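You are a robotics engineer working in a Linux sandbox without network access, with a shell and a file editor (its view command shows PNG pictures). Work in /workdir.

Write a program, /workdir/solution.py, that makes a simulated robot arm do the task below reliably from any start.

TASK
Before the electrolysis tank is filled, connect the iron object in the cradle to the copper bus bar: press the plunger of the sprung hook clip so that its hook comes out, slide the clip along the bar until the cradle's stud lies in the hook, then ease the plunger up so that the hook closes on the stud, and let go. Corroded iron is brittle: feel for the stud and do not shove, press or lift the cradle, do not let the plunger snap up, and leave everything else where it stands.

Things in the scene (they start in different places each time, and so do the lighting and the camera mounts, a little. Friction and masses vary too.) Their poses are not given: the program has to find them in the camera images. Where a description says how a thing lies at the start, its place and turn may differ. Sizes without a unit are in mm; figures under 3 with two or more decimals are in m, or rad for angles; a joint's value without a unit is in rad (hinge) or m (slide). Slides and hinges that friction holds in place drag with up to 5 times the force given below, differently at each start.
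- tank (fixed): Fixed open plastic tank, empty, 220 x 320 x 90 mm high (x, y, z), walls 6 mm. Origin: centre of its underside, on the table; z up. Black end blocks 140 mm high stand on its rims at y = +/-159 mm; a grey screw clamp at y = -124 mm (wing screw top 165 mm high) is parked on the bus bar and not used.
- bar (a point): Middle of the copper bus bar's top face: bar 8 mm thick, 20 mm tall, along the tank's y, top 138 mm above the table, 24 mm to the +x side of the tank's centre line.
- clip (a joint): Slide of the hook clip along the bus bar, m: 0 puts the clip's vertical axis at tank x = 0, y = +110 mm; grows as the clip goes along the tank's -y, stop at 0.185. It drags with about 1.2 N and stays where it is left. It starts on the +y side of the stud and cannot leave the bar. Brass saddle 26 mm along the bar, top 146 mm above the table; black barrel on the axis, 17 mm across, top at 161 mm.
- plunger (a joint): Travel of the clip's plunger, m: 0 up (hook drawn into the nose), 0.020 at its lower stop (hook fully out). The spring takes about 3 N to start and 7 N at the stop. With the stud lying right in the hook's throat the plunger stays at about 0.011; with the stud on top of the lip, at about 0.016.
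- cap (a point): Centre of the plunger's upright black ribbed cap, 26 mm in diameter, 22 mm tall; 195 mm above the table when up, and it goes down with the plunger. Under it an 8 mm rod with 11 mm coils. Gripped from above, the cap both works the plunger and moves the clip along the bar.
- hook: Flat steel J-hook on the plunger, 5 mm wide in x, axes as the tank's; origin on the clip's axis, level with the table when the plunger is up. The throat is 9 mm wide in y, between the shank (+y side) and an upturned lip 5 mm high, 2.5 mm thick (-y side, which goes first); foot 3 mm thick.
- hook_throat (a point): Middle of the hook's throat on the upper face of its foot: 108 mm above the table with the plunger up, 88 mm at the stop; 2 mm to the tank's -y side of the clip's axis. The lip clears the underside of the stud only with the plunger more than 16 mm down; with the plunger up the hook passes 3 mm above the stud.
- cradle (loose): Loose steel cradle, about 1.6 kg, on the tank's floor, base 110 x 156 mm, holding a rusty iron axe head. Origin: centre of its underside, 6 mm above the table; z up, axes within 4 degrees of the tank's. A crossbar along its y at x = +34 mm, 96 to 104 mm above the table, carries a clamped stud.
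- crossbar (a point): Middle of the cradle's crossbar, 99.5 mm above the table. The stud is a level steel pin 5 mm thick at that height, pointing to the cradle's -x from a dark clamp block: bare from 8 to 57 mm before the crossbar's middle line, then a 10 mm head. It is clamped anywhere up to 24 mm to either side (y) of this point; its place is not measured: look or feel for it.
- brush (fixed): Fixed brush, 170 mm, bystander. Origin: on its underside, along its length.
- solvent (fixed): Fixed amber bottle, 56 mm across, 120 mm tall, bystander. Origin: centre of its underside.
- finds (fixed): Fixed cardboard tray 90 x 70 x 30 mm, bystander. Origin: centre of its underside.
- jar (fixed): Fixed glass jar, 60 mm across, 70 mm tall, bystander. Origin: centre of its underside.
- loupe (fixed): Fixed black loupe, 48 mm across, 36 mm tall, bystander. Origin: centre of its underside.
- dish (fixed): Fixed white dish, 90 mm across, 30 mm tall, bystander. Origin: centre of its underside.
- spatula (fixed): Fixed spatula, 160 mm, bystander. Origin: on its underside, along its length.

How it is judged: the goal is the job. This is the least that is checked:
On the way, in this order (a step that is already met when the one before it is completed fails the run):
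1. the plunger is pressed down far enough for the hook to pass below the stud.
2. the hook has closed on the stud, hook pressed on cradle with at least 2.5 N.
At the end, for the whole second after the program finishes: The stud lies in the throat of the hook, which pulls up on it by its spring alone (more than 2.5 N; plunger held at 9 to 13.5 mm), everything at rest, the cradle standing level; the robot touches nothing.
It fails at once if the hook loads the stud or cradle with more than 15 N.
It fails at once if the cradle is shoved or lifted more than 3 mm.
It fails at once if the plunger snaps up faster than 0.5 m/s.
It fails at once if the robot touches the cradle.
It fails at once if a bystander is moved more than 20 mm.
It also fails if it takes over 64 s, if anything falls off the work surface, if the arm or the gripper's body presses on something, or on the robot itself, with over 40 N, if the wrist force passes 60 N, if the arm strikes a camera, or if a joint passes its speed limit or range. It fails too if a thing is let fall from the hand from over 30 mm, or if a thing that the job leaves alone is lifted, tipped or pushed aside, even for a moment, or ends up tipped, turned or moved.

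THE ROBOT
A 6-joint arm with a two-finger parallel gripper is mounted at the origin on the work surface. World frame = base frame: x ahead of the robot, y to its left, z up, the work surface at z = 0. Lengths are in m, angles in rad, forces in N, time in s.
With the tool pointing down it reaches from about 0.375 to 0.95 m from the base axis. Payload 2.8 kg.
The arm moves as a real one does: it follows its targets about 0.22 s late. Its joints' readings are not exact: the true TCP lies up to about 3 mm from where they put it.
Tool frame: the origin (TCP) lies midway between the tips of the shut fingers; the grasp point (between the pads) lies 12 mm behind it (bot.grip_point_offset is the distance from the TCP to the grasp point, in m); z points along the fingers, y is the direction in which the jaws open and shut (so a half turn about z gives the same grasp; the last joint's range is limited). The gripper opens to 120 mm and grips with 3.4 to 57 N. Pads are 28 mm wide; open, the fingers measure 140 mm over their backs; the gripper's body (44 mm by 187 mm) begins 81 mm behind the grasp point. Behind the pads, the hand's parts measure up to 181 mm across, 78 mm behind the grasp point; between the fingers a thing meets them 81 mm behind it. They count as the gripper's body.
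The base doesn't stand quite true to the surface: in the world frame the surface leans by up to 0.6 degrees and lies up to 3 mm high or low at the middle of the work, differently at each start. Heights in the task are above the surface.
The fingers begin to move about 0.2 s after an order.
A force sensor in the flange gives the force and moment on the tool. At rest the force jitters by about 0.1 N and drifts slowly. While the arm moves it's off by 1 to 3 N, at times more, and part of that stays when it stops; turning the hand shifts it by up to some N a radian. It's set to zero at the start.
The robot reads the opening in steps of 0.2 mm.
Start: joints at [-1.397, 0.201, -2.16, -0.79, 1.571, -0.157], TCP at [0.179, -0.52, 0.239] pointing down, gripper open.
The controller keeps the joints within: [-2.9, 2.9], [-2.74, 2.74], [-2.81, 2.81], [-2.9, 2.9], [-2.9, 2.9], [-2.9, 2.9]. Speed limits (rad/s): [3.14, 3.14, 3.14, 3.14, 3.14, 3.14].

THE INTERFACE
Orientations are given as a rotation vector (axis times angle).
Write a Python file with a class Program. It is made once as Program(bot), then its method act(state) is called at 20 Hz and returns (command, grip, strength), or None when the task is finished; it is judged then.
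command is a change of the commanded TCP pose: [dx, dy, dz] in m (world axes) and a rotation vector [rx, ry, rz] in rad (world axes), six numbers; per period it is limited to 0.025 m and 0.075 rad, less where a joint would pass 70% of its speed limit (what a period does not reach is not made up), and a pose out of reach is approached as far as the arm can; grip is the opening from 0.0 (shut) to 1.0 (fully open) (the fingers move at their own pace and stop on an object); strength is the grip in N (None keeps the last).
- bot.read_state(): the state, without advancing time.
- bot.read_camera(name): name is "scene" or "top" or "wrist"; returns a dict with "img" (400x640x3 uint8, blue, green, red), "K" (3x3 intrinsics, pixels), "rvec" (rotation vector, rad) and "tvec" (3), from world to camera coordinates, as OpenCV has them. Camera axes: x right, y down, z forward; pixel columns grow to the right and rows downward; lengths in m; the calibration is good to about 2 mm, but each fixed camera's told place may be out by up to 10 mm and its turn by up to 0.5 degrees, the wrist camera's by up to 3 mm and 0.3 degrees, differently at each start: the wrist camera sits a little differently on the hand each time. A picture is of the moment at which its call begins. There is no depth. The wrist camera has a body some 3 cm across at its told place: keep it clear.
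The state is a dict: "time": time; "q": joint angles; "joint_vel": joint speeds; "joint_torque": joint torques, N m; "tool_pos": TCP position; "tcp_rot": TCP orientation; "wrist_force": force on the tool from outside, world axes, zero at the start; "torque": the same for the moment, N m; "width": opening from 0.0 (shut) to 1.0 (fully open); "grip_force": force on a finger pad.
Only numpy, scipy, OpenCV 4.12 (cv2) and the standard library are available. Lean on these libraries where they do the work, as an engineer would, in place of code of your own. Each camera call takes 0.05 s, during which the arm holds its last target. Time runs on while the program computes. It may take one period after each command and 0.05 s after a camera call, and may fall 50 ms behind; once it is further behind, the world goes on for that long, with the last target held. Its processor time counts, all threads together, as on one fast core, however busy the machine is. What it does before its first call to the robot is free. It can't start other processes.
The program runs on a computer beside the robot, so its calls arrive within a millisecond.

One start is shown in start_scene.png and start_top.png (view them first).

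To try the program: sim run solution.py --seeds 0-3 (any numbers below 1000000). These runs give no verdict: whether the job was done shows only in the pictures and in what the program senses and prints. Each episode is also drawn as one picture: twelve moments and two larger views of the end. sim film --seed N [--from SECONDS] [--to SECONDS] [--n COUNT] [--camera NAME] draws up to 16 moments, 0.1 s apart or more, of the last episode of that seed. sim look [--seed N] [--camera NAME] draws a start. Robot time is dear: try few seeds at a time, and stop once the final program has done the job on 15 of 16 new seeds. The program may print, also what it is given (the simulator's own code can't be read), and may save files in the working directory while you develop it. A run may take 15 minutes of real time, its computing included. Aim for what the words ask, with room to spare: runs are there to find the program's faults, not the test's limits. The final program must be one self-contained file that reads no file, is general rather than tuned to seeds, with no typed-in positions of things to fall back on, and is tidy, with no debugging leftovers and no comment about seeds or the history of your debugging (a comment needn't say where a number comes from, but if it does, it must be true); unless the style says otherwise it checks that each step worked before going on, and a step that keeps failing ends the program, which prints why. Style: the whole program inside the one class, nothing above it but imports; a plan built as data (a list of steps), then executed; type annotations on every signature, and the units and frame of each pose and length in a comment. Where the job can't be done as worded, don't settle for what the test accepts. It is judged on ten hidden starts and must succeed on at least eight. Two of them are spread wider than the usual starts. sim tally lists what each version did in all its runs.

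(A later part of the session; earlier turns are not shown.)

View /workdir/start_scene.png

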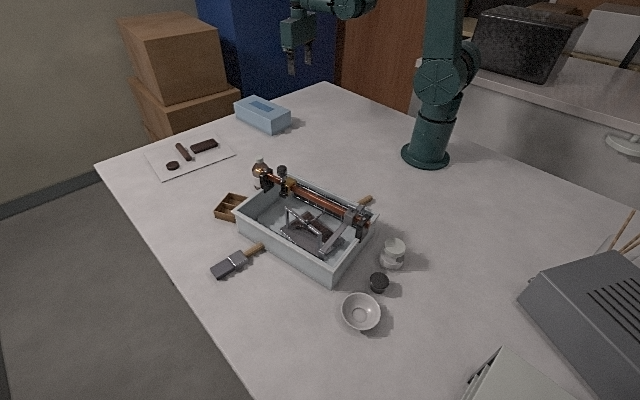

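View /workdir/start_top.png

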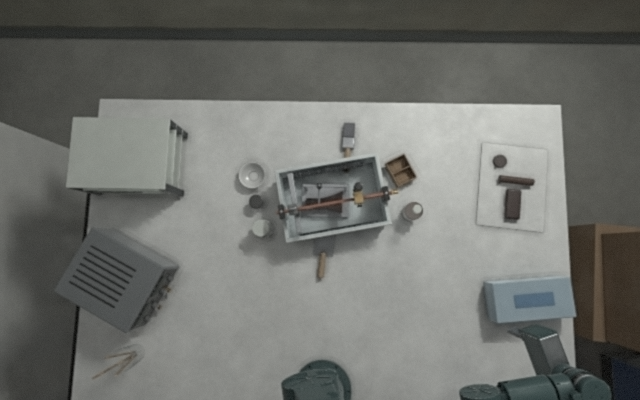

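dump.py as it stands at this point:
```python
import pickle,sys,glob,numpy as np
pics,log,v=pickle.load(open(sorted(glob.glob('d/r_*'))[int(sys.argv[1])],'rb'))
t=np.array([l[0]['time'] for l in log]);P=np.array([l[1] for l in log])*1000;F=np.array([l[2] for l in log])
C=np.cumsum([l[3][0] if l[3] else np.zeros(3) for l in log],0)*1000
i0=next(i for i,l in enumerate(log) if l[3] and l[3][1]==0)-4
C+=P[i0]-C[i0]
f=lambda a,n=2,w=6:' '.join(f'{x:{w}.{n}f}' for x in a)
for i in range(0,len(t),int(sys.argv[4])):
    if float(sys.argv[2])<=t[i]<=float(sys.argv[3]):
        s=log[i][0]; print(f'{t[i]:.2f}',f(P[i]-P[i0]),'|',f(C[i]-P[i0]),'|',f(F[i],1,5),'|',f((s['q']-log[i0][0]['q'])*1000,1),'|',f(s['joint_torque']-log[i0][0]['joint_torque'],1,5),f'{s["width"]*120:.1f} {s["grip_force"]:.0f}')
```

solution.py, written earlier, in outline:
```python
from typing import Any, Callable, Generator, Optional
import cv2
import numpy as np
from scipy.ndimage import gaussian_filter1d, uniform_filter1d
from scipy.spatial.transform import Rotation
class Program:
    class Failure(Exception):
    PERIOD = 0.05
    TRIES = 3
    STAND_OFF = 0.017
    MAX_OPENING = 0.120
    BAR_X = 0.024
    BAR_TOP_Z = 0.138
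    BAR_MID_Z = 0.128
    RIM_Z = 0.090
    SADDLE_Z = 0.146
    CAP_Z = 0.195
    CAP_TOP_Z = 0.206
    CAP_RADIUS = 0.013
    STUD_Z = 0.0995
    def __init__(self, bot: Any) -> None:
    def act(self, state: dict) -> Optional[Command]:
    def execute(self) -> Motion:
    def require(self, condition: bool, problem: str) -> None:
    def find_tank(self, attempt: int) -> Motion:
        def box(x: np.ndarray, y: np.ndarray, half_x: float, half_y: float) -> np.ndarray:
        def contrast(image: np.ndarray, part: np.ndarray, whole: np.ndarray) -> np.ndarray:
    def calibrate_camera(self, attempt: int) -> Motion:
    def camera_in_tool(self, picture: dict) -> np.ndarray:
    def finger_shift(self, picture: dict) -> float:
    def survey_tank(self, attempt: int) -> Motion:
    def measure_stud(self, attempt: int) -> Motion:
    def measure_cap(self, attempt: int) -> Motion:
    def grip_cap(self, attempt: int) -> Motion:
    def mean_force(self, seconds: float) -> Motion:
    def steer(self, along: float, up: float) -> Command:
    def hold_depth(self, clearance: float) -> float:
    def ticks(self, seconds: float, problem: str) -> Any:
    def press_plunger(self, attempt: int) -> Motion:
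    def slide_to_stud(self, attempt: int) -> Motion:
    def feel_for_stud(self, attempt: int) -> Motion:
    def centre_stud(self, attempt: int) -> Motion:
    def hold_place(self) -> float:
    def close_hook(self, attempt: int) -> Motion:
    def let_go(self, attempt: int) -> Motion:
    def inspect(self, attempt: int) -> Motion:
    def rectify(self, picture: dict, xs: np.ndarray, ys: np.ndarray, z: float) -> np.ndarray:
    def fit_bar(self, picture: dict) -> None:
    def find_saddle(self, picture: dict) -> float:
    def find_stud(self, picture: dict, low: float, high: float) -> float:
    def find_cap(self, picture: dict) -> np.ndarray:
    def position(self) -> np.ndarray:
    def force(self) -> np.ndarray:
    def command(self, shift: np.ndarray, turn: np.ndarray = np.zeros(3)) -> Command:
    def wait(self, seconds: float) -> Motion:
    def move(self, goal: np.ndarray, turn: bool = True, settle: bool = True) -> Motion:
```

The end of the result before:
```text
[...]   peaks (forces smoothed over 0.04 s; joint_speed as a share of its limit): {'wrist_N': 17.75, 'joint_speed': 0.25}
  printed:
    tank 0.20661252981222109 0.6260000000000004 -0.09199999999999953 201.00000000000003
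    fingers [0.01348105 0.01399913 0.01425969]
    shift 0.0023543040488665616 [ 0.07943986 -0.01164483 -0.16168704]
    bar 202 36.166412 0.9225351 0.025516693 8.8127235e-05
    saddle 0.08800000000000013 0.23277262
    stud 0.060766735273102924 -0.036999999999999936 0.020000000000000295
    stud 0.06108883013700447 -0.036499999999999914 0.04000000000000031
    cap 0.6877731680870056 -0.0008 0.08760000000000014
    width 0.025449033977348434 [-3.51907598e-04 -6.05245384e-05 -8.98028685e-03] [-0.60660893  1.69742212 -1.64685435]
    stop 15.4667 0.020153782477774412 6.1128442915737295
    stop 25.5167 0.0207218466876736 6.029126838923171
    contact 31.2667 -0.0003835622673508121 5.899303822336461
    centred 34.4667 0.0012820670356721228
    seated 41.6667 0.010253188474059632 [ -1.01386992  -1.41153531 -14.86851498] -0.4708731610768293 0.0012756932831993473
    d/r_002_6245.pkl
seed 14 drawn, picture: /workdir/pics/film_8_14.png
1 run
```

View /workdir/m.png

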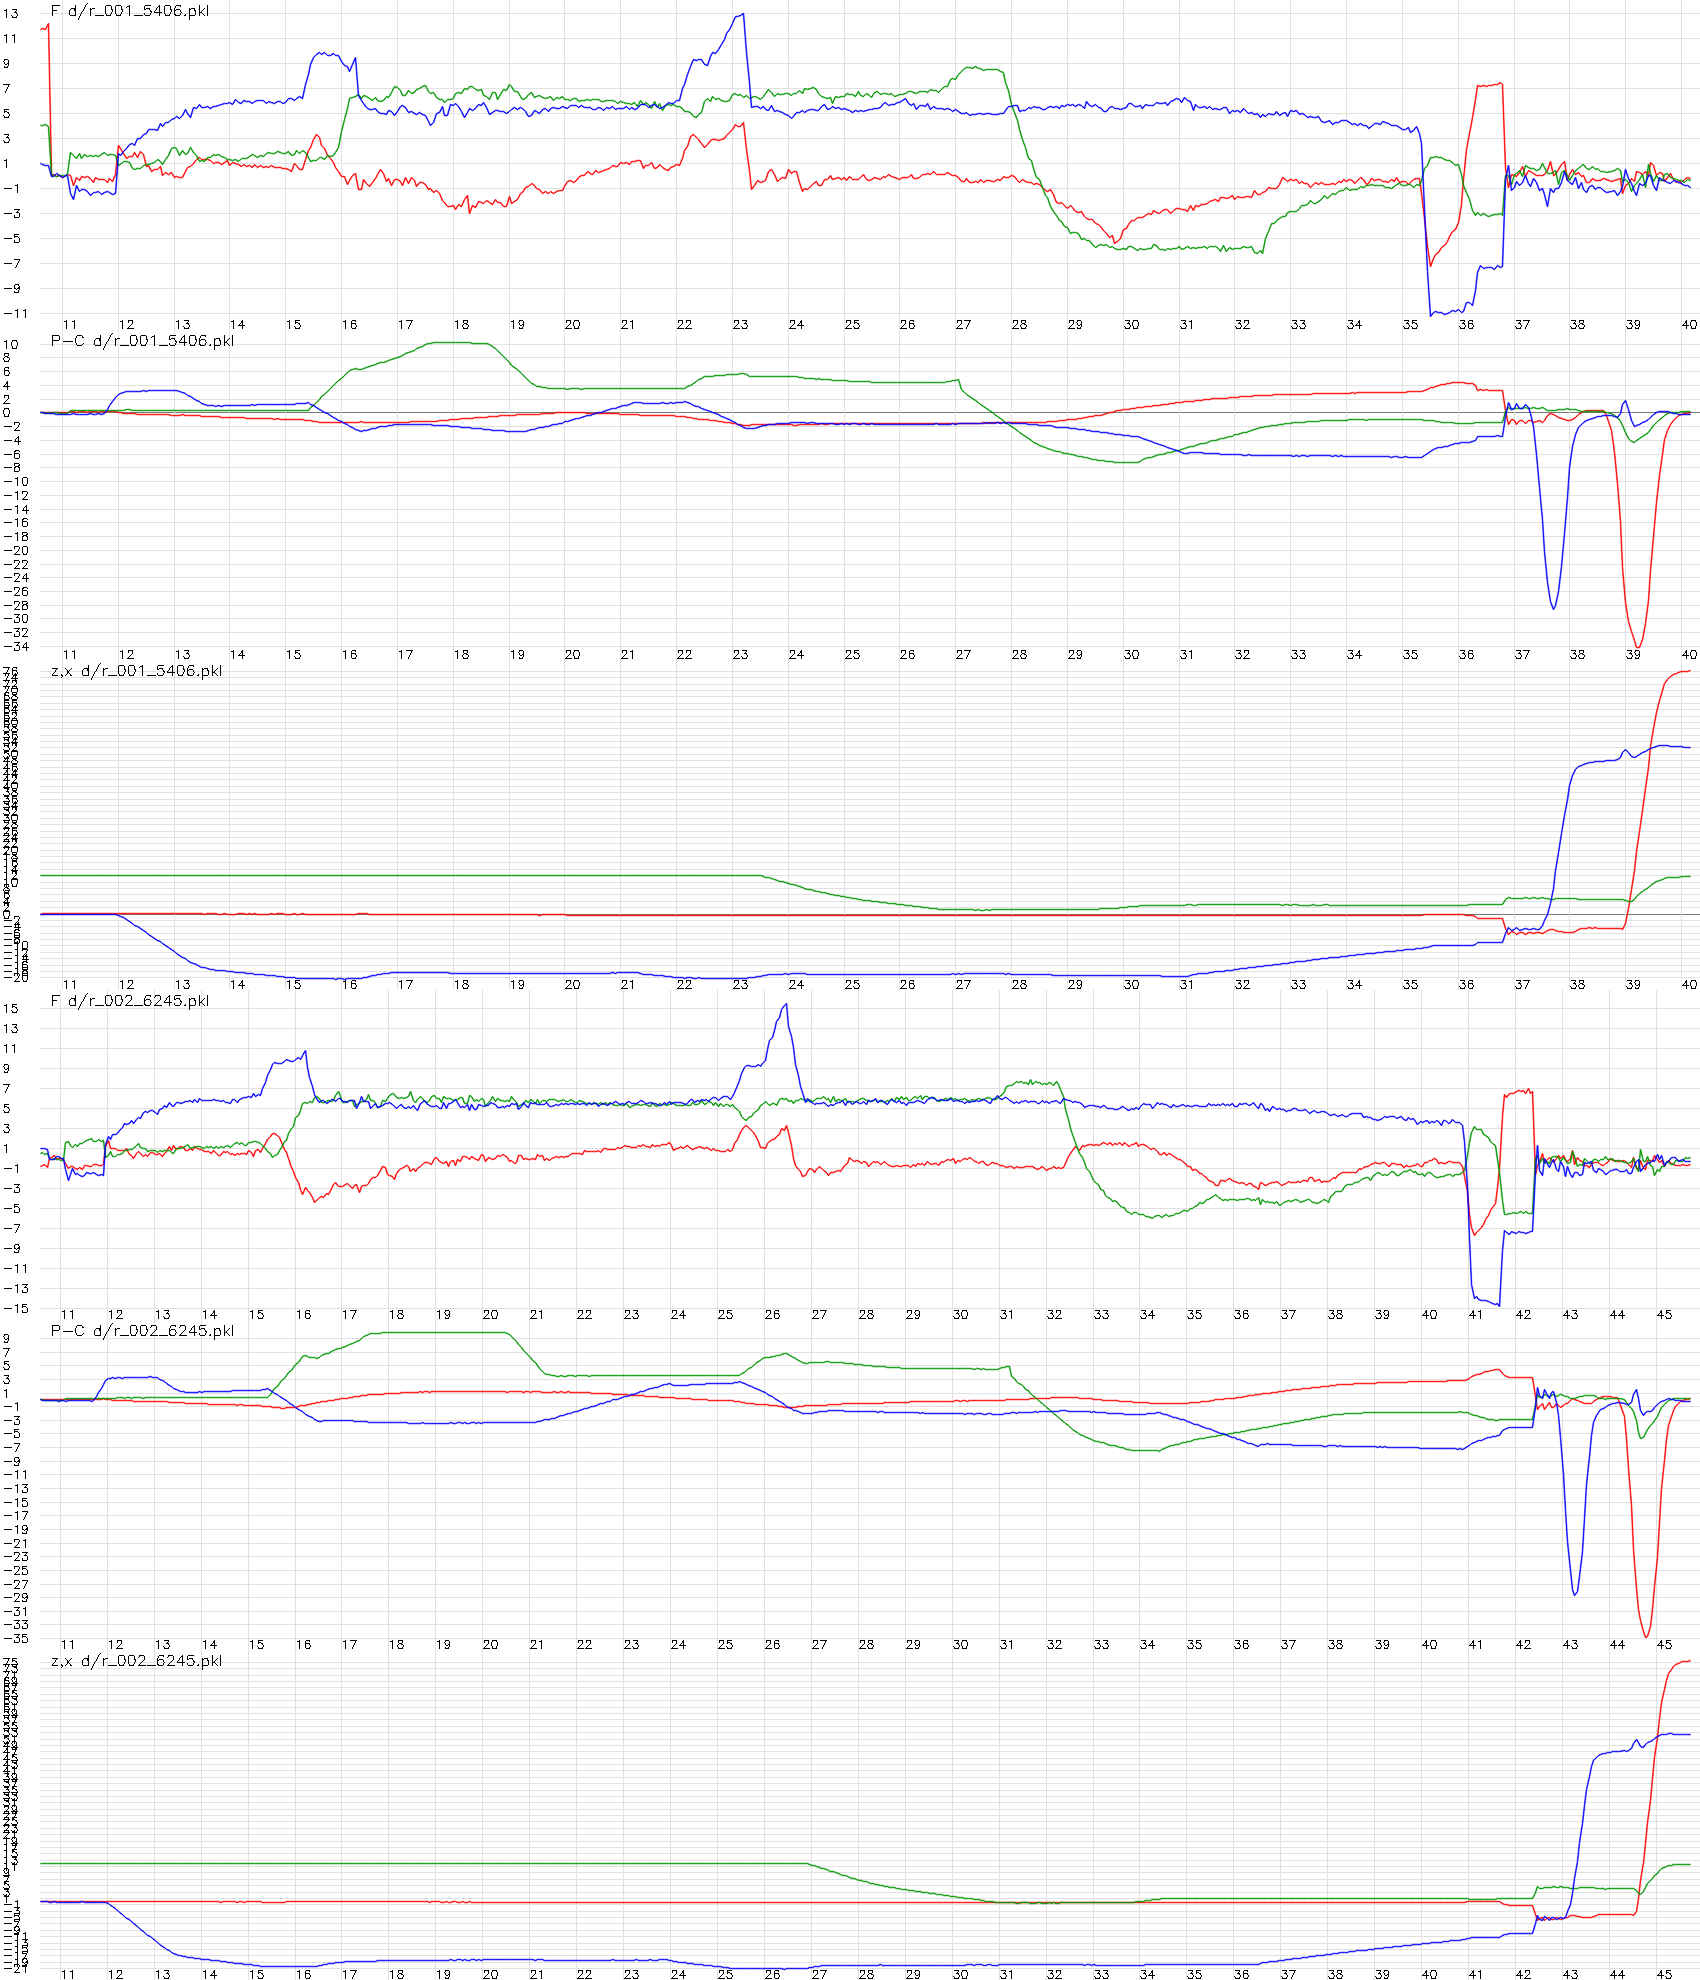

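```bash
cd /workdir; python3 dump.py 1 34.8 37.3 1; echo; python3 dump.py 2 40.5 41.8 1; echo; python3 dump.py 1 10.7 13.6 2
```

```text
34.80  -0.32 -73.50 -11.72 |  -3.35 -72.51  -5.28 |  -0.3  -1.0   4.0 |  124.8    4.2  -43.3  -41.0    4.8  126.5 |   0.6 -31.4  13.2   7.0  -0.2   0.1 25.4 30
34.85  -0.36 -73.51 -11.58 |  -3.36 -72.51  -5.18 |  -0.5  -0.9   4.0 |  124.8    3.9  -43.2  -40.8    4.8  126.5 |   0.6 -31.4  13.2   7.0  -0.2   0.1 25.4 30
34.90  -0.36 -73.48 -11.48 |  -3.36 -72.51  -5.08 |  -0.1  -0.7   4.0 |  124.8    3.6  -43.1  -40.4    4.7  126.5 |   0.6 -31.4  13.3   7.0  -0.2   0.1 25.4 30
34.95  -0.33 -73.50 -11.42 |  -3.37 -72.51  -4.99 |  -0.5  -0.6   3.9 |  124.8    3.4  -43.1  -40.1    4.7  126.5 |   0.6 -31.4  13.2   7.0  -0.2   0.2 25.4 30
35.00  -0.33 -73.48 -11.32 |  -3.37 -72.51  -4.90 |  -0.4  -0.8   3.7 |  124.8    3.2  -43.0  -39.7    4.7  126.5 |   0.6 -31.4  13.3   7.0  -0.2   0.1 25.4 30
35.05  -0.35 -73.48 -11.22 |  -3.38 -72.51  -4.81 |  -0.5  -0.8   3.7 |  124.8    3.0  -42.9  -39.4    4.7  126.5 |   0.6 -31.4  13.3   7.0  -0.2   0.1 25.4 30
35.10  -0.33 -73.48 -11.17 |  -3.39 -72.51  -4.72 |  -0.7  -0.7   3.9 |  124.8    2.8  -42.9  -39.1    4.6  126.5 |   0.6 -31.4  13.3   7.0  -0.3   0.2 25.4 30
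35.15  -0.33 -73.49 -11.08 |  -3.40 -72.51  -4.63 |  -0.5  -0.7   3.5 |  124.8    2.5  -42.8  -38.7    4.7  126.5 |   0.6 -31.4  13.3   7.0  -0.2   0.1 25.4 30
35.20  -0.35 -73.50 -10.98 |  -3.41 -72.52  -4.54 |  -0.3  -0.9   3.6 |  124.8    2.3  -42.7  -38.4    4.7  126.5 |   0.6 -31.4  13.3   7.0  -0.2   0.1 25.4 30
35.25  -0.31 -73.49 -10.91 |  -3.41 -72.52  -4.45 |  -0.2  -0.7   3.9 |  124.8    2.1  -42.6  -38.1    4.7  126.5 |   0.6 -31.4  13.3   7.0  -0.3   0.1 25.4 30
35.30  -0.33 -73.52 -10.81 |  -3.42 -72.52  -4.36 |  -0.2  -0.8   3.4 |  124.8    1.9  -42.5  -37.7    4.7  126.5 |   0.7 -31.4  13.4   7.0  -0.2   0.1 25.4 30
35.35  -0.30 -73.52 -10.75 |  -3.44 -72.51  -4.30 |  -1.4  -0.3   2.6 |  124.8    1.6  -42.1  -36.5    4.6  126.5 |   0.9 -33.8  14.0   7.1  -0.6   0.2 25.4 30
35.40  -0.25 -73.51 -10.53 |  -3.50 -72.48  -4.33 |  -3.4   0.6  -2.7 |  124.9    0.8  -41.1  -33.6    4.4  126.6 |   1.0 -34.6  14.1   6.6  -1.0   0.2 25.4 30
35.45  -0.13 -73.54 -10.39 |  -3.60 -72.45  -4.43 |  -5.7   0.8  -7.7 |  125.1    0.2  -40.2  -30.7    4.0  126.6 |   1.1 -36.8  14.7   6.1  -0.9   0.2 25.4 30
35.50  -0.08 -73.56 -10.18 |  -3.73 -72.40  -4.53 |  -7.3   1.5 -11.2 |  125.3   -0.5  -39.6  -28.6    3.6  126.6 |   1.0 -37.3  15.0   5.7  -0.9   0.2 25.4 30
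35.55  -0.07 -73.52  -9.97 |  -3.84 -72.35  -4.63 |  -6.6   1.5 -11.0 |  125.3   -1.0  -39.4  -28.0    3.3  126.6 |   1.1 -37.8  15.6   5.7  -0.9   0.2 25.4 30
35.60  -0.09 -73.54  -9.92 |  -3.95 -72.30  -4.73 |  -6.3   1.5 -10.9 |  125.4   -1.1  -39.3  -27.8    3.2  126.6 |   1.1 -37.7  15.8   5.7  -0.8   0.3 25.4 30
35.65  -0.11 -73.54  -9.94 |  -4.06 -72.25  -4.83 |  -6.1   1.5 -10.9 |  125.4   -1.0  -39.2  -27.7    3.2  126.6 |   1.2 -36.5  15.9   5.7  -0.8   0.2 25.4 30
35.70  -0.09 -73.55  -9.94 |  -4.16 -72.21  -4.93 |  -5.8   1.5 -10.9 |  125.4   -1.0  -39.2  -27.6    3.2  126.6 |   1.1 -35.0  16.1   5.6  -0.9   0.2 25.4 30
35.75  -0.09 -73.53  -9.95 |  -4.26 -72.16  -5.03 |  -5.6   1.3 -11.1 |  125.4   -1.0  -39.2  -27.4    3.3  126.6 |   1.1 -33.5  16.3   5.5  -0.9   0.2 25.4 30
35.80  -0.12 -73.55  -9.95 |  -4.35 -72.12  -5.13 |  -5.3   1.2 -11.0 |  125.4   -1.0  -39.1  -27.3    3.2  126.6 |   1.0 -31.9  16.4   5.4  -0.9   0.2 25.4 30
35.85  -0.12 -73.54  -9.93 |  -4.44 -72.08  -5.23 |  -4.9   1.2 -10.9 |  125.4   -1.0  -39.0  -27.3    3.2  126.6 |   1.0 -30.3  16.6   5.3  -0.9   0.2 25.4 30
35.90  -0.13 -73.51  -9.93 |  -4.52 -72.04  -5.33 |  -4.5   1.1 -10.8 |  125.4   -1.0  -39.0  -27.2    3.1  126.6 |   0.9 -28.6  16.8   5.2  -0.9   0.2 25.4 30
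35.95  -0.14 -73.53  -9.95 |  -4.59 -72.01  -5.43 |  -4.3   0.9 -10.8 |  125.4   -0.9  -38.9  -27.1    3.2  126.6 |   0.8 -27.1  17.0   5.1  -0.8   0.2 25.4 30
36.00  -0.17 -73.52  -9.92 |  -4.66 -71.97  -5.53 |  -3.8   0.9 -10.7 |  125.4   -1.0  -38.8  -27.0    3.2  126.6 |   1.0 -27.4  17.8   5.0  -1.0   0.2 25.4 30
36.05  -0.21 -73.46  -9.92 |  -4.70 -71.96  -5.63 |  -2.3   0.1 -11.0 |  125.5   -0.9  -38.4  -26.4    2.8  126.6 |   1.3 -28.7  18.5   4.8  -0.9   0.1 25.4 30
36.10  -0.27 -73.48  -9.95 |  -4.70 -71.96  -5.63 |  -0.3  -0.8 -10.9 |  125.6   -0.8  -38.0  -25.8    2.7  126.6 |   1.6 -29.8  19.6   4.5  -1.0   0.1 25.4 30
36.15  -0.35 -73.47  -9.87 |  -4.70 -71.96  -5.63 |   2.1  -1.3 -10.1 |  125.6   -0.8  -37.7  -25.4    2.8  127.0 |   1.9 -30.6  20.7   4.1  -1.1   0.0 25.9 5
36.20  -0.39 -73.44  -9.89 |  -4.70 -71.96  -5.63 |   3.4  -1.9 -10.1 |  125.7   -0.7  -37.3  -24.8    2.6  127.0 |   2.1 -31.7  21.6   3.6  -1.1   0.0 25.9 5
36.25  -0.47 -73.45  -9.84 |  -4.70 -71.96  -5.63 |   4.7  -2.8 -10.4 |  125.8   -0.7  -36.9  -24.3    2.3  127.0 |   0.7 -32.9  22.6   3.1  -1.2  -0.0 25.9 5
36.30  -0.74 -73.42  -9.60 |  -4.70 -71.96  -5.63 |   6.1  -3.1  -9.1 |  126.2   -0.8  -36.4  -24.3    1.7  126.9 |  -0.2 -33.4  22.7   2.8  -1.2  -0.0 25.9 5
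36.35  -1.36 -73.40  -9.00 |  -4.70 -71.96  -5.63 |   7.2  -2.9  -7.7 |  126.5   -1.1  -35.5  -24.6    1.8  126.9 |  -0.3 -33.2  21.9   2.7  -1.2  -0.0 25.9 5
36.40  -1.36 -73.41  -9.04 |  -4.70 -71.96  -5.63 |   7.2  -3.2  -7.1 |  126.6   -1.0  -35.4  -24.5    1.6  127.0 |  -0.1 -33.1  22.3   2.6  -1.2  -0.0 25.9 5
36.45  -1.37 -73.39  -9.03 |  -4.70 -71.96  -5.63 |   7.2  -3.0  -7.4 |  126.6   -1.0  -35.4  -24.5    1.5  126.9 |  -0.1 -33.0  22.3   2.7  -1.1  -0.0 25.9 5
36.50  -1.36 -73.41  -9.04 |  -4.70 -71.96  -5.63 |   7.2  -3.2  -7.3 |  126.6   -1.0  -35.4  -24.5    1.5  127.0 |  -0.0 -32.9  22.3   2.6  -1.1  -0.0 25.9 5
36.55  -1.38 -73.42  -9.02 |  -4.70 -71.96  -5.63 |   7.2  -3.2  -7.4 |  126.6   -1.0  -35.4  -24.5    1.5  126.9 |  -0.0 -32.8  22.4   2.6  -1.1  -0.0 25.9 5
36.60  -1.39 -73.41  -9.00 |  -4.70 -71.96  -5.63 |   7.2  -3.2  -7.4 |  126.6   -1.0  -35.3  -24.6    1.5  126.9 |  -0.0 -32.8  22.4   2.6  -1.2  -0.0 25.9 5
36.65  -1.38 -73.41  -9.00 |  -4.70 -71.96  -5.63 |   7.3  -3.1  -7.5 |  126.6   -1.0  -35.4  -24.5    1.5  127.0 |  -0.0 -32.8  22.4   2.6  -1.2  -0.0 25.9 5
36.70  -1.40 -73.40  -8.99 |  -4.70 -71.96  -5.63 |   7.3  -3.1  -7.2 |  126.6   -1.0  -35.3  -24.5    1.4  126.9 |   0.0 -32.8  22.4   2.6  -1.1   0.0 25.9 5
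36.75  -1.37 -73.37  -9.03 |  -4.70 -71.96  -5.63 |   7.4  -3.0  -7.3 |  126.6   -1.0  -35.4  -24.6    1.4  126.9 |  -0.1 -32.8  22.4   2.6  -1.2  -0.0 25.9 5
36.80  -1.37 -73.41  -9.04 |  -4.70 -71.96  -5.63 |   7.3  -3.2  -7.3 |  126.6   -1.0  -35.4  -24.6    1.5  127.0 |   0.0 -32.8  22.4   2.6  -1.2  -0.0 25.9 5
36.85  -4.38 -71.80  -6.10 |  -4.70 -71.96  -5.63 |   0.6   0.0  -0.3 |  126.1   -2.0  -31.3  -28.3   -0.2  127.1 |  -0.1 -33.3  16.6   2.5  -0.8  -0.0 32.1 0
36.90  -6.40 -71.22  -4.18 |  -4.70 -71.96  -5.63 |  -0.9   0.0   0.8 |  126.3   -2.7  -27.9  -29.0   -0.5  127.0 |  -0.1 -30.5  11.6   2.5  -0.8  -0.1 42.6 0
36.95  -5.61 -71.46  -5.20 |  -4.70 -71.96  -5.63 |   0.1  -0.7  -1.2 |  126.3   -1.8  -28.6  -27.7   -0.6  127.0 |  -0.1 -32.3  14.4   2.6  -0.8  -0.2 47.3 0
37.00  -5.79 -71.27  -4.97 |  -4.70 -71.96  -5.63 |   0.0   0.1  -0.9 |  126.1   -2.0  -28.4  -27.9   -0.7  127.1 |  -0.1 -32.4  14.4   2.5  -0.7  -0.2 49.0 0
37.05  -6.34 -71.28  -4.32 |  -4.70 -71.96  -5.63 |  -0.0   0.2  -0.4 |  126.4   -2.5  -27.7  -28.4   -0.5  127.1 |  -0.1 -32.3  14.4   2.5  -0.7  -0.2 49.7 0
37.10  -5.75 -71.29  -5.02 |  -4.70 -71.96  -5.63 |   0.3   0.4  -0.8 |  126.1   -2.0  -28.4  -27.8   -0.7  127.1 |  -0.1 -32.4  14.4   2.5  -0.8  -0.3 49.9 0
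37.15  -5.77 -71.38  -4.97 |  -4.70 -71.96  -5.63 |   0.7  -0.0  -0.5 |  126.3   -2.1  -28.4  -27.9   -0.6  127.1 |  -0.1 -32.3  14.3   2.5  -0.7  -0.3 49.9 0
37.20  -6.25 -71.21  -4.45 |  -4.70 -71.96  -5.63 |  -0.1   0.8  -0.0 |  126.2   -2.4  -27.8  -28.4   -0.5  127.1 |  -0.1 -32.3  14.4   2.5  -0.8  -0.4 49.9 0
37.25  -5.83 -71.32  -4.91 |  -4.70 -71.96  -5.63 |   0.4   0.6  -0.6 |  126.2   -2.1  -28.3  -27.9   -0.6  127.0 |  -0.1 -32.3  14.4   2.5  -0.7  -0.4 49.9 0
37.30  -5.83 -71.36  -4.94 |  -4.70 -71.96  -4.85 |   0.4   0.6  -0.8 |  126.2   -2.0  -28.3  -27.9   -0.6  127.1 |  -0.1 -32.3  14.4   2.5  -0.8  -0.5 49.9 0

40.52  -0.16 -122.90 -12.49 |  -2.93 -121.10  -5.34 |  -0.5  -1.7   3.7 |  149.5  -80.9 -193.3 -105.5    4.7  150.4 |   0.6 -27.8  13.0   6.8  -0.7   0.2 25.4 30
40.57  -0.16 -122.90 -12.41 |  -2.94 -121.10  -5.26 |  -0.3  -1.7   3.5 |  149.6  -81.0 -193.2 -105.3    4.7  150.4 |   0.7 -27.8  13.1   6.8  -0.7   0.2 25.4 30
40.62  -0.16 -122.92 -12.32 |  -2.95 -121.11  -5.18 |  -0.3  -1.6   3.6 |  149.6  -81.2 -193.2 -105.0    4.7  150.5 |   0.7 -27.9  13.0   6.8  -0.7   0.2 25.4 30
40.67  -0.17 -122.89 -12.24 |  -2.95 -121.11  -5.09 |  -0.5  -1.8   3.8 |  149.6  -81.4 -193.1 -104.8    4.7  150.5 |   0.7 -27.9  13.1   6.8  -0.7   0.2 25.4 30
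40.72  -0.16 -122.90 -12.19 |  -2.96 -121.12  -5.01 |  -0.5  -1.6   3.6 |  149.6  -81.5 -193.1 -104.6    4.7  150.5 |   0.7 -27.9  13.1   6.8  -0.7   0.2 25.4 30
40.77  -0.15 -122.94 -12.15 |  -2.97 -121.12  -4.93 |  -0.5  -1.6   3.5 |  149.6  -81.6 -193.1 -104.3    4.6  150.5 |   0.7 -27.9  13.1   6.8  -0.7   0.3 25.4 30
40.82  -0.13 -122.89 -12.05 |  -2.98 -121.12  -4.85 |  -0.4  -1.6   3.5 |  149.5  -81.8 -193.0 -104.1    4.6  150.5 |   0.7 -27.9  13.1   6.8  -0.7   0.2 25.4 30
40.87  -0.15 -122.93 -12.00 |  -2.99 -121.12  -4.78 |  -0.8  -1.4   3.3 |  149.6  -81.9 -192.9 -103.9    4.6  150.5 |   0.8 -28.7  13.5   6.9  -0.8   0.3 25.4 30
40.92  -0.13 -122.95 -11.88 |  -3.02 -121.11  -4.73 |  -1.8  -1.2   1.7 |  149.6  -82.2 -192.4 -102.4    4.5  151.0 |   1.0 -30.3  13.8   6.8  -1.1   0.1 25.4 30
40.97  -0.07 -122.97 -11.67 |  -3.08 -121.07  -4.78 |  -3.3   0.3  -2.9 |  149.7  -82.8 -191.4  -99.7    4.2  151.0 |   1.1 -31.6  14.1   6.3  -1.5   0.1 25.4 30
41.02   0.01 -123.01 -11.52 |  -3.18 -121.00  -4.88 |  -5.6   1.6  -7.9 |  149.8  -83.2 -190.6  -97.2    4.0  151.0 |   1.4 -34.2  14.8   6.0  -1.8   0.2 25.4 30
41.07   0.09 -123.05 -11.40 |  -3.30 -120.91  -4.98 |  -6.9   2.5 -12.6 |  149.9  -83.6 -189.9  -95.2    3.7  151.0 |   1.5 -35.4  15.3   5.6  -1.7   0.2 25.4 30
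41.12   0.12 -123.07 -11.28 |  -3.44 -120.80  -5.08 |  -7.8   3.1 -14.0 |  150.1  -83.9 -189.6  -94.3    3.3  151.0 |   1.4 -36.7  15.9   5.5  -1.7   0.2 25.4 30
41.17   0.09 -123.05 -11.27 |  -3.57 -120.71  -5.18 |  -7.4   2.8 -13.8 |  150.0  -83.9 -189.5  -94.1    3.4  150.9 |   1.7 -36.4  16.2   5.4  -1.7   0.2 25.4 30
41.22   0.09 -123.07 -11.27 |  -3.69 -120.61  -5.28 |  -7.2   2.9 -14.1 |  150.1  -83.9 -189.4  -93.9    3.2  151.0 |   1.6 -35.0  16.4   5.4  -1.7   0.2 25.4 30
41.27   0.10 -123.05 -11.29 |  -3.82 -120.51  -5.38 |  -7.0   2.9 -14.2 |  150.1  -83.9 -189.3  -93.7    3.2  151.0 |   1.6 -33.5  16.6   5.3  -1.8   0.2 25.4 30
41.32   0.09 -123.05 -11.27 |  -3.93 -120.42  -5.48 |  -6.6   2.4 -14.2 |  150.1  -83.9 -189.2  -93.5    3.2  151.0 |   1.6 -31.8  16.8   5.2  -1.8   0.2 25.4 30
41.37   0.07 -123.04 -11.26 |  -4.04 -120.33  -5.58 |  -6.1   2.2 -14.2 |  150.1  -83.9 -189.0  -93.3    3.2  151.0 |   1.5 -30.1  17.1   5.1  -1.7   0.2 25.4 30
41.42   0.07 -123.07 -11.26 |  -4.14 -120.25  -5.68 |  -5.7   2.1 -14.3 |  150.2  -83.9 -188.9  -93.0    3.2  151.0 |   1.5 -28.5  17.3   5.0  -1.8   0.2 25.4 30
41.47   0.06 -123.04 -11.28 |  -4.23 -120.18  -5.78 |  -5.3   1.7 -14.4 |  150.1  -83.8 -188.8  -92.8    3.2  151.0 |   1.4 -26.8  17.6   5.0  -1.7   0.2 25.4 30
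41.52   0.04 -123.03 -11.29 |  -4.31 -120.11  -5.88 |  -4.9   1.5 -14.5 |  150.1  -83.8 -188.6  -92.6    3.2  151.0 |   1.4 -25.1  17.8   4.8  -1.8   0.2 25.4 30
41.57   0.04 -123.02 -11.29 |  -4.39 -120.05  -5.98 |  -4.5   1.3 -14.6 |  150.1  -83.7 -188.5  -92.4    3.1  151.0 |   1.7 -25.5  18.7   4.7  -1.9   0.2 25.4 30
41.62   0.01 -122.98 -11.30 |  -4.44 -120.01  -6.08 |  -2.9  -0.1 -14.5 |  150.2  -83.6 -188.1  -91.7    2.8  151.0 |   2.1 -26.7  19.5   4.4  -1.8   0.2 25.4 30
41.67  -0.06 -122.94 -11.27 |  -4.44 -120.01  -6.08 |  -1.0  -1.4 -14.9 |  150.3  -83.5 -187.6  -91.0    2.6  151.0 |   2.4 -27.7  20.8   4.1  -1.9   0.2 25.4 30
41.72  -0.50 -122.94 -10.63 |  -4.44 -120.01  -6.08 |   4.1  -4.2  -9.3 |  150.4  -84.3 -186.9  -90.6    3.5  152.2 |   2.8 -28.4  21.8   3.6  -2.1  -0.0 25.9 5
41.77  -0.85 -122.84 -10.38 |  -4.44 -120.01  -6.08 |   6.4  -5.6  -7.2 |  150.8  -84.2 -185.9  -90.2    2.8  152.1 |   0.1 -28.2  21.6   3.3  -2.0  -0.1 25.9 5

10.70   0.05  -0.01  -0.09 |  -0.00   0.00   0.00 |  11.7   4.1   0.8 |   -0.0    0.1   -0.1   -0.1    0.0    0.1 |  -0.4  -0.0   0.0  -0.0  -0.0   0.0 49.9 0
10.80   0.06  -0.02  -0.12 |  -0.00   0.00   0.00 |   0.1   0.0  -0.1 |   -0.0    0.2   -0.1   -0.1    0.0    0.0 |  -0.7   0.0  -0.0  -0.0  -0.0   0.0 49.9 0
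10.90   0.09  -0.01  -0.16 |  -0.00   0.00   0.00 |  -0.0  -0.1   0.2 |   -0.1    0.2   -0.2   -0.1    0.0    0.0 |  -1.1  -0.0   0.0   0.0  -0.1   0.0 49.9 0
11.00   0.08  -0.02  -0.17 |  -0.00   0.00   0.00 |  -0.2  -0.0  -0.2 |   -0.0    0.2   -0.2   -0.1    0.0   -0.0 |  -1.6  -0.0  -0.0   0.0  -0.0   0.0 49.9 0
11.10   0.07  -0.02  -0.18 |  -0.00   0.00   0.00 |   0.1   0.2   0.0 |   -0.0    0.3   -0.1   -0.1    0.0    0.0 |  -1.9   0.0  -0.0   0.0  -0.1   0.1 32.3 0
11.20   0.16   0.37  -0.15 |  -0.00   0.00   0.00 |  -0.7   1.6  -1.9 |   -0.2    0.3   -0.1   -0.3   -1.3   -0.1 |  -2.1  -0.3  -0.1   0.1  -0.1   0.0 25.7 8
11.30   0.17   0.37  -0.18 |  -0.00   0.00   0.00 |  -0.4   1.8  -1.3 |   -0.2    0.4   -0.1   -0.3   -1.3   -0.1 |  -2.1  -0.3  -0.1   0.1  -0.1  -0.0 25.7 8
11.40   0.14   0.39  -0.17 |  -0.00   0.00   0.00 |  -0.1   1.7  -1.1 |   -0.2    0.4   -0.1   -0.4   -1.2   -0.1 |  -2.1  -0.3  -0.3   0.1  -0.1   0.0 25.7 8
11.50   0.14   0.42  -0.16 |  -0.00   0.00   0.00 |  -0.2   1.6  -1.6 |   -0.3    0.4   -0.1   -0.4   -1.1   -0.3 |  -2.1  -0.3  -0.4   0.1  -0.1   0.0 25.4 30
11.60   0.15   0.39  -0.19 |  -0.00   0.00   0.00 |  -0.2   1.6  -1.4 |   -0.3    0.4   -0.1   -0.4   -1.1   -0.2 |  -2.1  -0.3  -0.5   0.1  -0.1   0.0 25.4 30
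11.70   0.15   0.41  -0.17 |  -0.00   0.00   0.00 |  -0.3   1.7  -1.5 |   -0.3    0.4   -0.1   -0.3   -1.0   -0.2 |  -2.1  -0.3  -0.6   0.1  -0.1   0.0 25.4 30
11.80   0.14   0.38  -0.16 |  -0.01   0.00  -0.60 |  -0.5   1.6  -1.2 |   -0.3    0.4   -0.1   -0.4   -1.0   -0.2 |  -2.1  -0.3  -0.7   0.1  -0.1   0.0 25.4 30
11.90   0.16   0.38  -0.19 |  -0.02   0.00  -1.80 |  -0.4   1.7  -1.5 |   -0.3    0.4   -0.1   -0.3   -1.1   -0.3 |  -2.1   1.9  -1.1  -0.1  -0.0   0.0 25.4 30
12.00   0.06   0.42  -0.32 |   0.02   0.00  -3.00 |   2.4   0.8   1.8 |   -0.2    1.0   -0.5   -2.0   -1.2   -0.2 |  -2.3   1.7  -0.3   0.1   0.1   0.1 25.4 30
12.10   0.05   0.38  -1.23 |   0.09   0.00  -4.20 |   1.8   1.1   1.9 |   -0.2    3.1   -1.3   -5.1   -1.1   -0.2 |  -2.4   1.5  -0.6   0.3   0.3   0.1 25.4 30
12.20   0.04   0.44  -2.32 |   0.14   0.00  -5.40 |   1.5   1.1   2.5 |   -0.3    5.8   -2.0   -8.4   -1.1   -0.3 |  -2.7   1.5  -0.8   0.3   0.4   0.1 25.4 30
12.30   0.05   0.41  -3.49 |   0.20   0.00  -6.60 |   1.8   0.5   2.5 |   -0.2    8.5   -2.8  -12.0   -1.1   -0.2 |  -3.0   1.5  -0.9   0.4   0.6   0.1 25.4 30
12.40   0.08   0.40  -4.65 |   0.26   0.00  -7.80 |   1.9   0.6   3.0 |   -0.3   11.3   -3.8  -15.7   -1.1   -0.2 |  -3.3   1.6  -1.1   0.4   0.8   0.1 25.4 30
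12.50   0.08   0.38  -5.83 |   0.30   0.00  -9.00 |   0.7   0.9   3.4 |   -0.2   14.1   -4.7  -19.5   -1.0   -0.2 |  -3.7   1.7  -1.4   0.6   0.9   0.1 25.4 30
12.60   0.05   0.40  -6.95 |   0.32   0.00 -10.20 |   0.3   0.9   3.7 |   -0.3   16.9   -5.6  -23.4   -1.0   -0.2 |  -4.2   1.9  -1.6   0.7   1.1   0.2 25.4 30
12.70   0.07   0.39  -8.14 |   0.34   0.00 -11.40 |   0.5   1.3   3.6 |   -0.3   19.8   -6.5  -27.3   -1.0   -0.3 |  -4.6   2.0  -1.8   0.8   1.2   0.2 25.4 30
12.80   0.09   0.38  -9.31 |   0.36   0.00 -12.60 |   0.0   0.9   4.0 |   -0.3   22.6   -7.5  -31.1   -1.0   -0.2 |  -5.1   2.1  -2.1   0.9   1.4   0.2 25.4 30
12.90   0.07   0.35 -10.50 |   0.36   0.00 -13.80 |   0.1   1.6   4.3 |   -0.2   25.5   -8.3  -34.9   -0.9   -0.3 |  -5.5   2.2  -2.4   1.0   1.3   0.2 25.4 30
13.00   0.06   0.35 -11.66 |   0.37   0.00 -15.00 |  -0.1   2.3   4.6 |   -0.3   28.4   -9.1  -38.7   -0.7   -0.2 |  -5.8   2.2  -2.6   1.1   1.3   0.2 25.4 30
13.10   0.05   0.33 -12.85 |   0.36   0.00 -16.02 |  -0.1   1.6   4.6 |   -0.3   31.3  -10.0  -42.5   -0.7   -0.2 |  -5.8   2.3  -2.7   1.1   1.3   0.2 25.4 30
13.20   0.04   0.35 -14.01 |   0.37   0.00 -16.81 |   0.4   1.7   5.3 |   -0.3   34.2  -10.7  -46.1   -0.7   -0.2 |  -5.9   2.2  -2.7   1.1   1.3   0.2 25.4 30
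13.30   0.02   0.32 -15.05 |   0.39   0.00 -17.38 |   0.7   2.2   4.6 |   -0.3   36.8  -11.4  -49.5   -0.7   -0.2 |  -5.8   2.1  -2.7   1.2   1.4   0.2 25.4 30
13.40   0.03   0.32 -15.94 |   0.43   0.00 -17.76 |   1.3   1.6   5.3 |   -0.3   39.0  -12.0  -52.2   -0.7   -0.2 |  -5.9   2.1  -2.8   1.1   1.3   0.1 25.4 30
13.50   0.03   0.33 -16.60 |   0.48   0.00 -18.01 |   1.3   1.2   5.5 |   -0.3   40.6  -12.5  -54.4   -0.7   -0.2 |  -5.9   2.0  -2.8   1.2   1.3   0.1 25.4 30
13.60   0.03   0.35 -17.09 |   0.52   0.00 -18.21 |   1.3   1.5   5.5 |   -0.3   41.9  -12.8  -56.1   -0.7   -0.2 |  -6.0   2.1  -2.9   1.2   1.3   0.2 25.4 30
```

```bash
cd /workdir; cat > rep.py <<'E'
import pickle,sys,glob,numpy as np,cv2
from solution import *
class B:
    def read_state(s): return {}
fs=sorted(glob.glob('d/r_*')); tiles=[]
def shift(a,b):
    a=a-cv2.GaussianBlur(a,(0,0),12);b=b-cv2.GaussianBlur(b,(0,0),12)
    r=cv2.matchTemplate(b,a[24:-24,24:-24],cv2.TM_CCOEFF_NORMED);_,m,_,(j,i)=cv2.minMaxLoc(r);return np.array([i-24,j-24])*.2
for k in range(int(sys.argv[1]),len(fs) if len(sys.argv)<3 else int(sys.argv[2])):
    pics,log,v=pickle.load(open(fs[k],'rb')); P=Program(B()); P.origin,P.axes=pics[-1][3:5]
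    a,b=pics[3][1],pics[-1][1]; sy=v['stud_y']; c=.0002
    g=lambda p,x0,x1,y0,y1,z:P.rectify(p,np.arange(x0,x1,c),np.arange(y0,y1,c),z)
    ax=[g(p,-.045,.015,sy-.1,sy-.012,.03) for p in (a,b)]
    ax=[i[...,2]-i[...,0] for i in ax]
    rf=[g(p,0.0,.06,-.185,-.1,.14).mean(2) for p in (a,b)]
    F=np.array([l[2] for l in log]);t=np.array([l[0]['time'] for l in log]);Pp=np.array([l[1] for l in log])
    held=np.array([l[0]['grip_force']>2 for l in log]); i1=np.flatnonzero(held)[-1]; i0=np.flatnonzero(held)[0]
    late=slice(i1-60,i1+1); base=np.median(F[i1-45:i1-25,2])
    near=held&(Pp[:,1]<v.get('contact_y',0)+.001)
    print(k,'cradle shift',np.round(shift(*ax)-shift(*rf),1),'ref',np.round(shift(*rf),1),'Fz drop %.1f'%(base-F[late,2].min()),'min lateral %.1f'%np.hypot(*F[i1-40:i1,:2].T).min(),'push %.1f'%(F[near,1].max()-v['drag']),'maxF %.1f'%np.linalg.norm(F[i0:i1],axis=1).max(),'release',np.round(F[i1]-F[i1+8:i1+14].mean(0),1),'jump',np.round((Pp[i1+2]-Pp[i1])*1e3,1))
    tiles.append(cv2.resize(np.hstack([a['img'][10:190,200:440],b['img'][10:190,200:440]]),None,fx=1.3,fy=1.3))
while len(tiles)%3: tiles.append(tiles[0]*0)
cv2.imwrite('m2.png',np.vstack([np.hstack(tiles[i:i+3]) for i in range(0,len(tiles),3)]))
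E
python3 rep.py 1
cat > t2.py <<'E'
import pickle,sys,glob,numpy as np,cv2
from solution import *
class B:
    def read_state(s): return {}
T=[]
for f in sorted(glob.glob('d/r_*'))[1:]:
    pics,log,v=pickle.load(open(f,'rb')); P=Program(B()); P.origin,P.axes=pics[-1][3:5]
    P.clip_y=v['clip_y']; P.find_cap(pics[4][1]); P.find_cap(pics[5][1]); P.clip_y=v['hook_y']; P.find_cap(pics[6][1])
    T.append(np.hstack([pics[i][1]['img'][150:330,260:440] for i in (5,6)]))
cv2.imwrite('m.png',cv2.resize(np.hstack(T),None,fx=2,fy=2))
E
python3 t2.py
```

View /workdir/m.png

```text
1 cradle shift [0. 0.] ref [0. 0.] Fz drop 15.1 min lateral 0.7 push 2.1 maxF 15.0 release [ 7.1 -3.8 -6.7] jump [-5.   2.2  4.9]
2 cradle shift [0. 0.] ref [0. 0.] Fz drop 18.4 min lateral 1.6 push 2.0 maxF 16.9 release [ 6.7 -5.5 -6.6] jump [-4.6  3.7  5.9]
cap 0.5168700814247131 -0.0016 0.07140000000000012
cap 0.44686615467071533 -0.0016 0.07180000000000011
cap 0.28765398263931274 -0.0088 -0.0033096505743053814
cap 0.6882214546203613 -0.0008 0.09000000000000014
cap 0.2288590520620346 -0.0012000000000000001 0.08920000000000014
cap 0.30291947722435 -0.0068000000000000005 -0.034383562267350724
```

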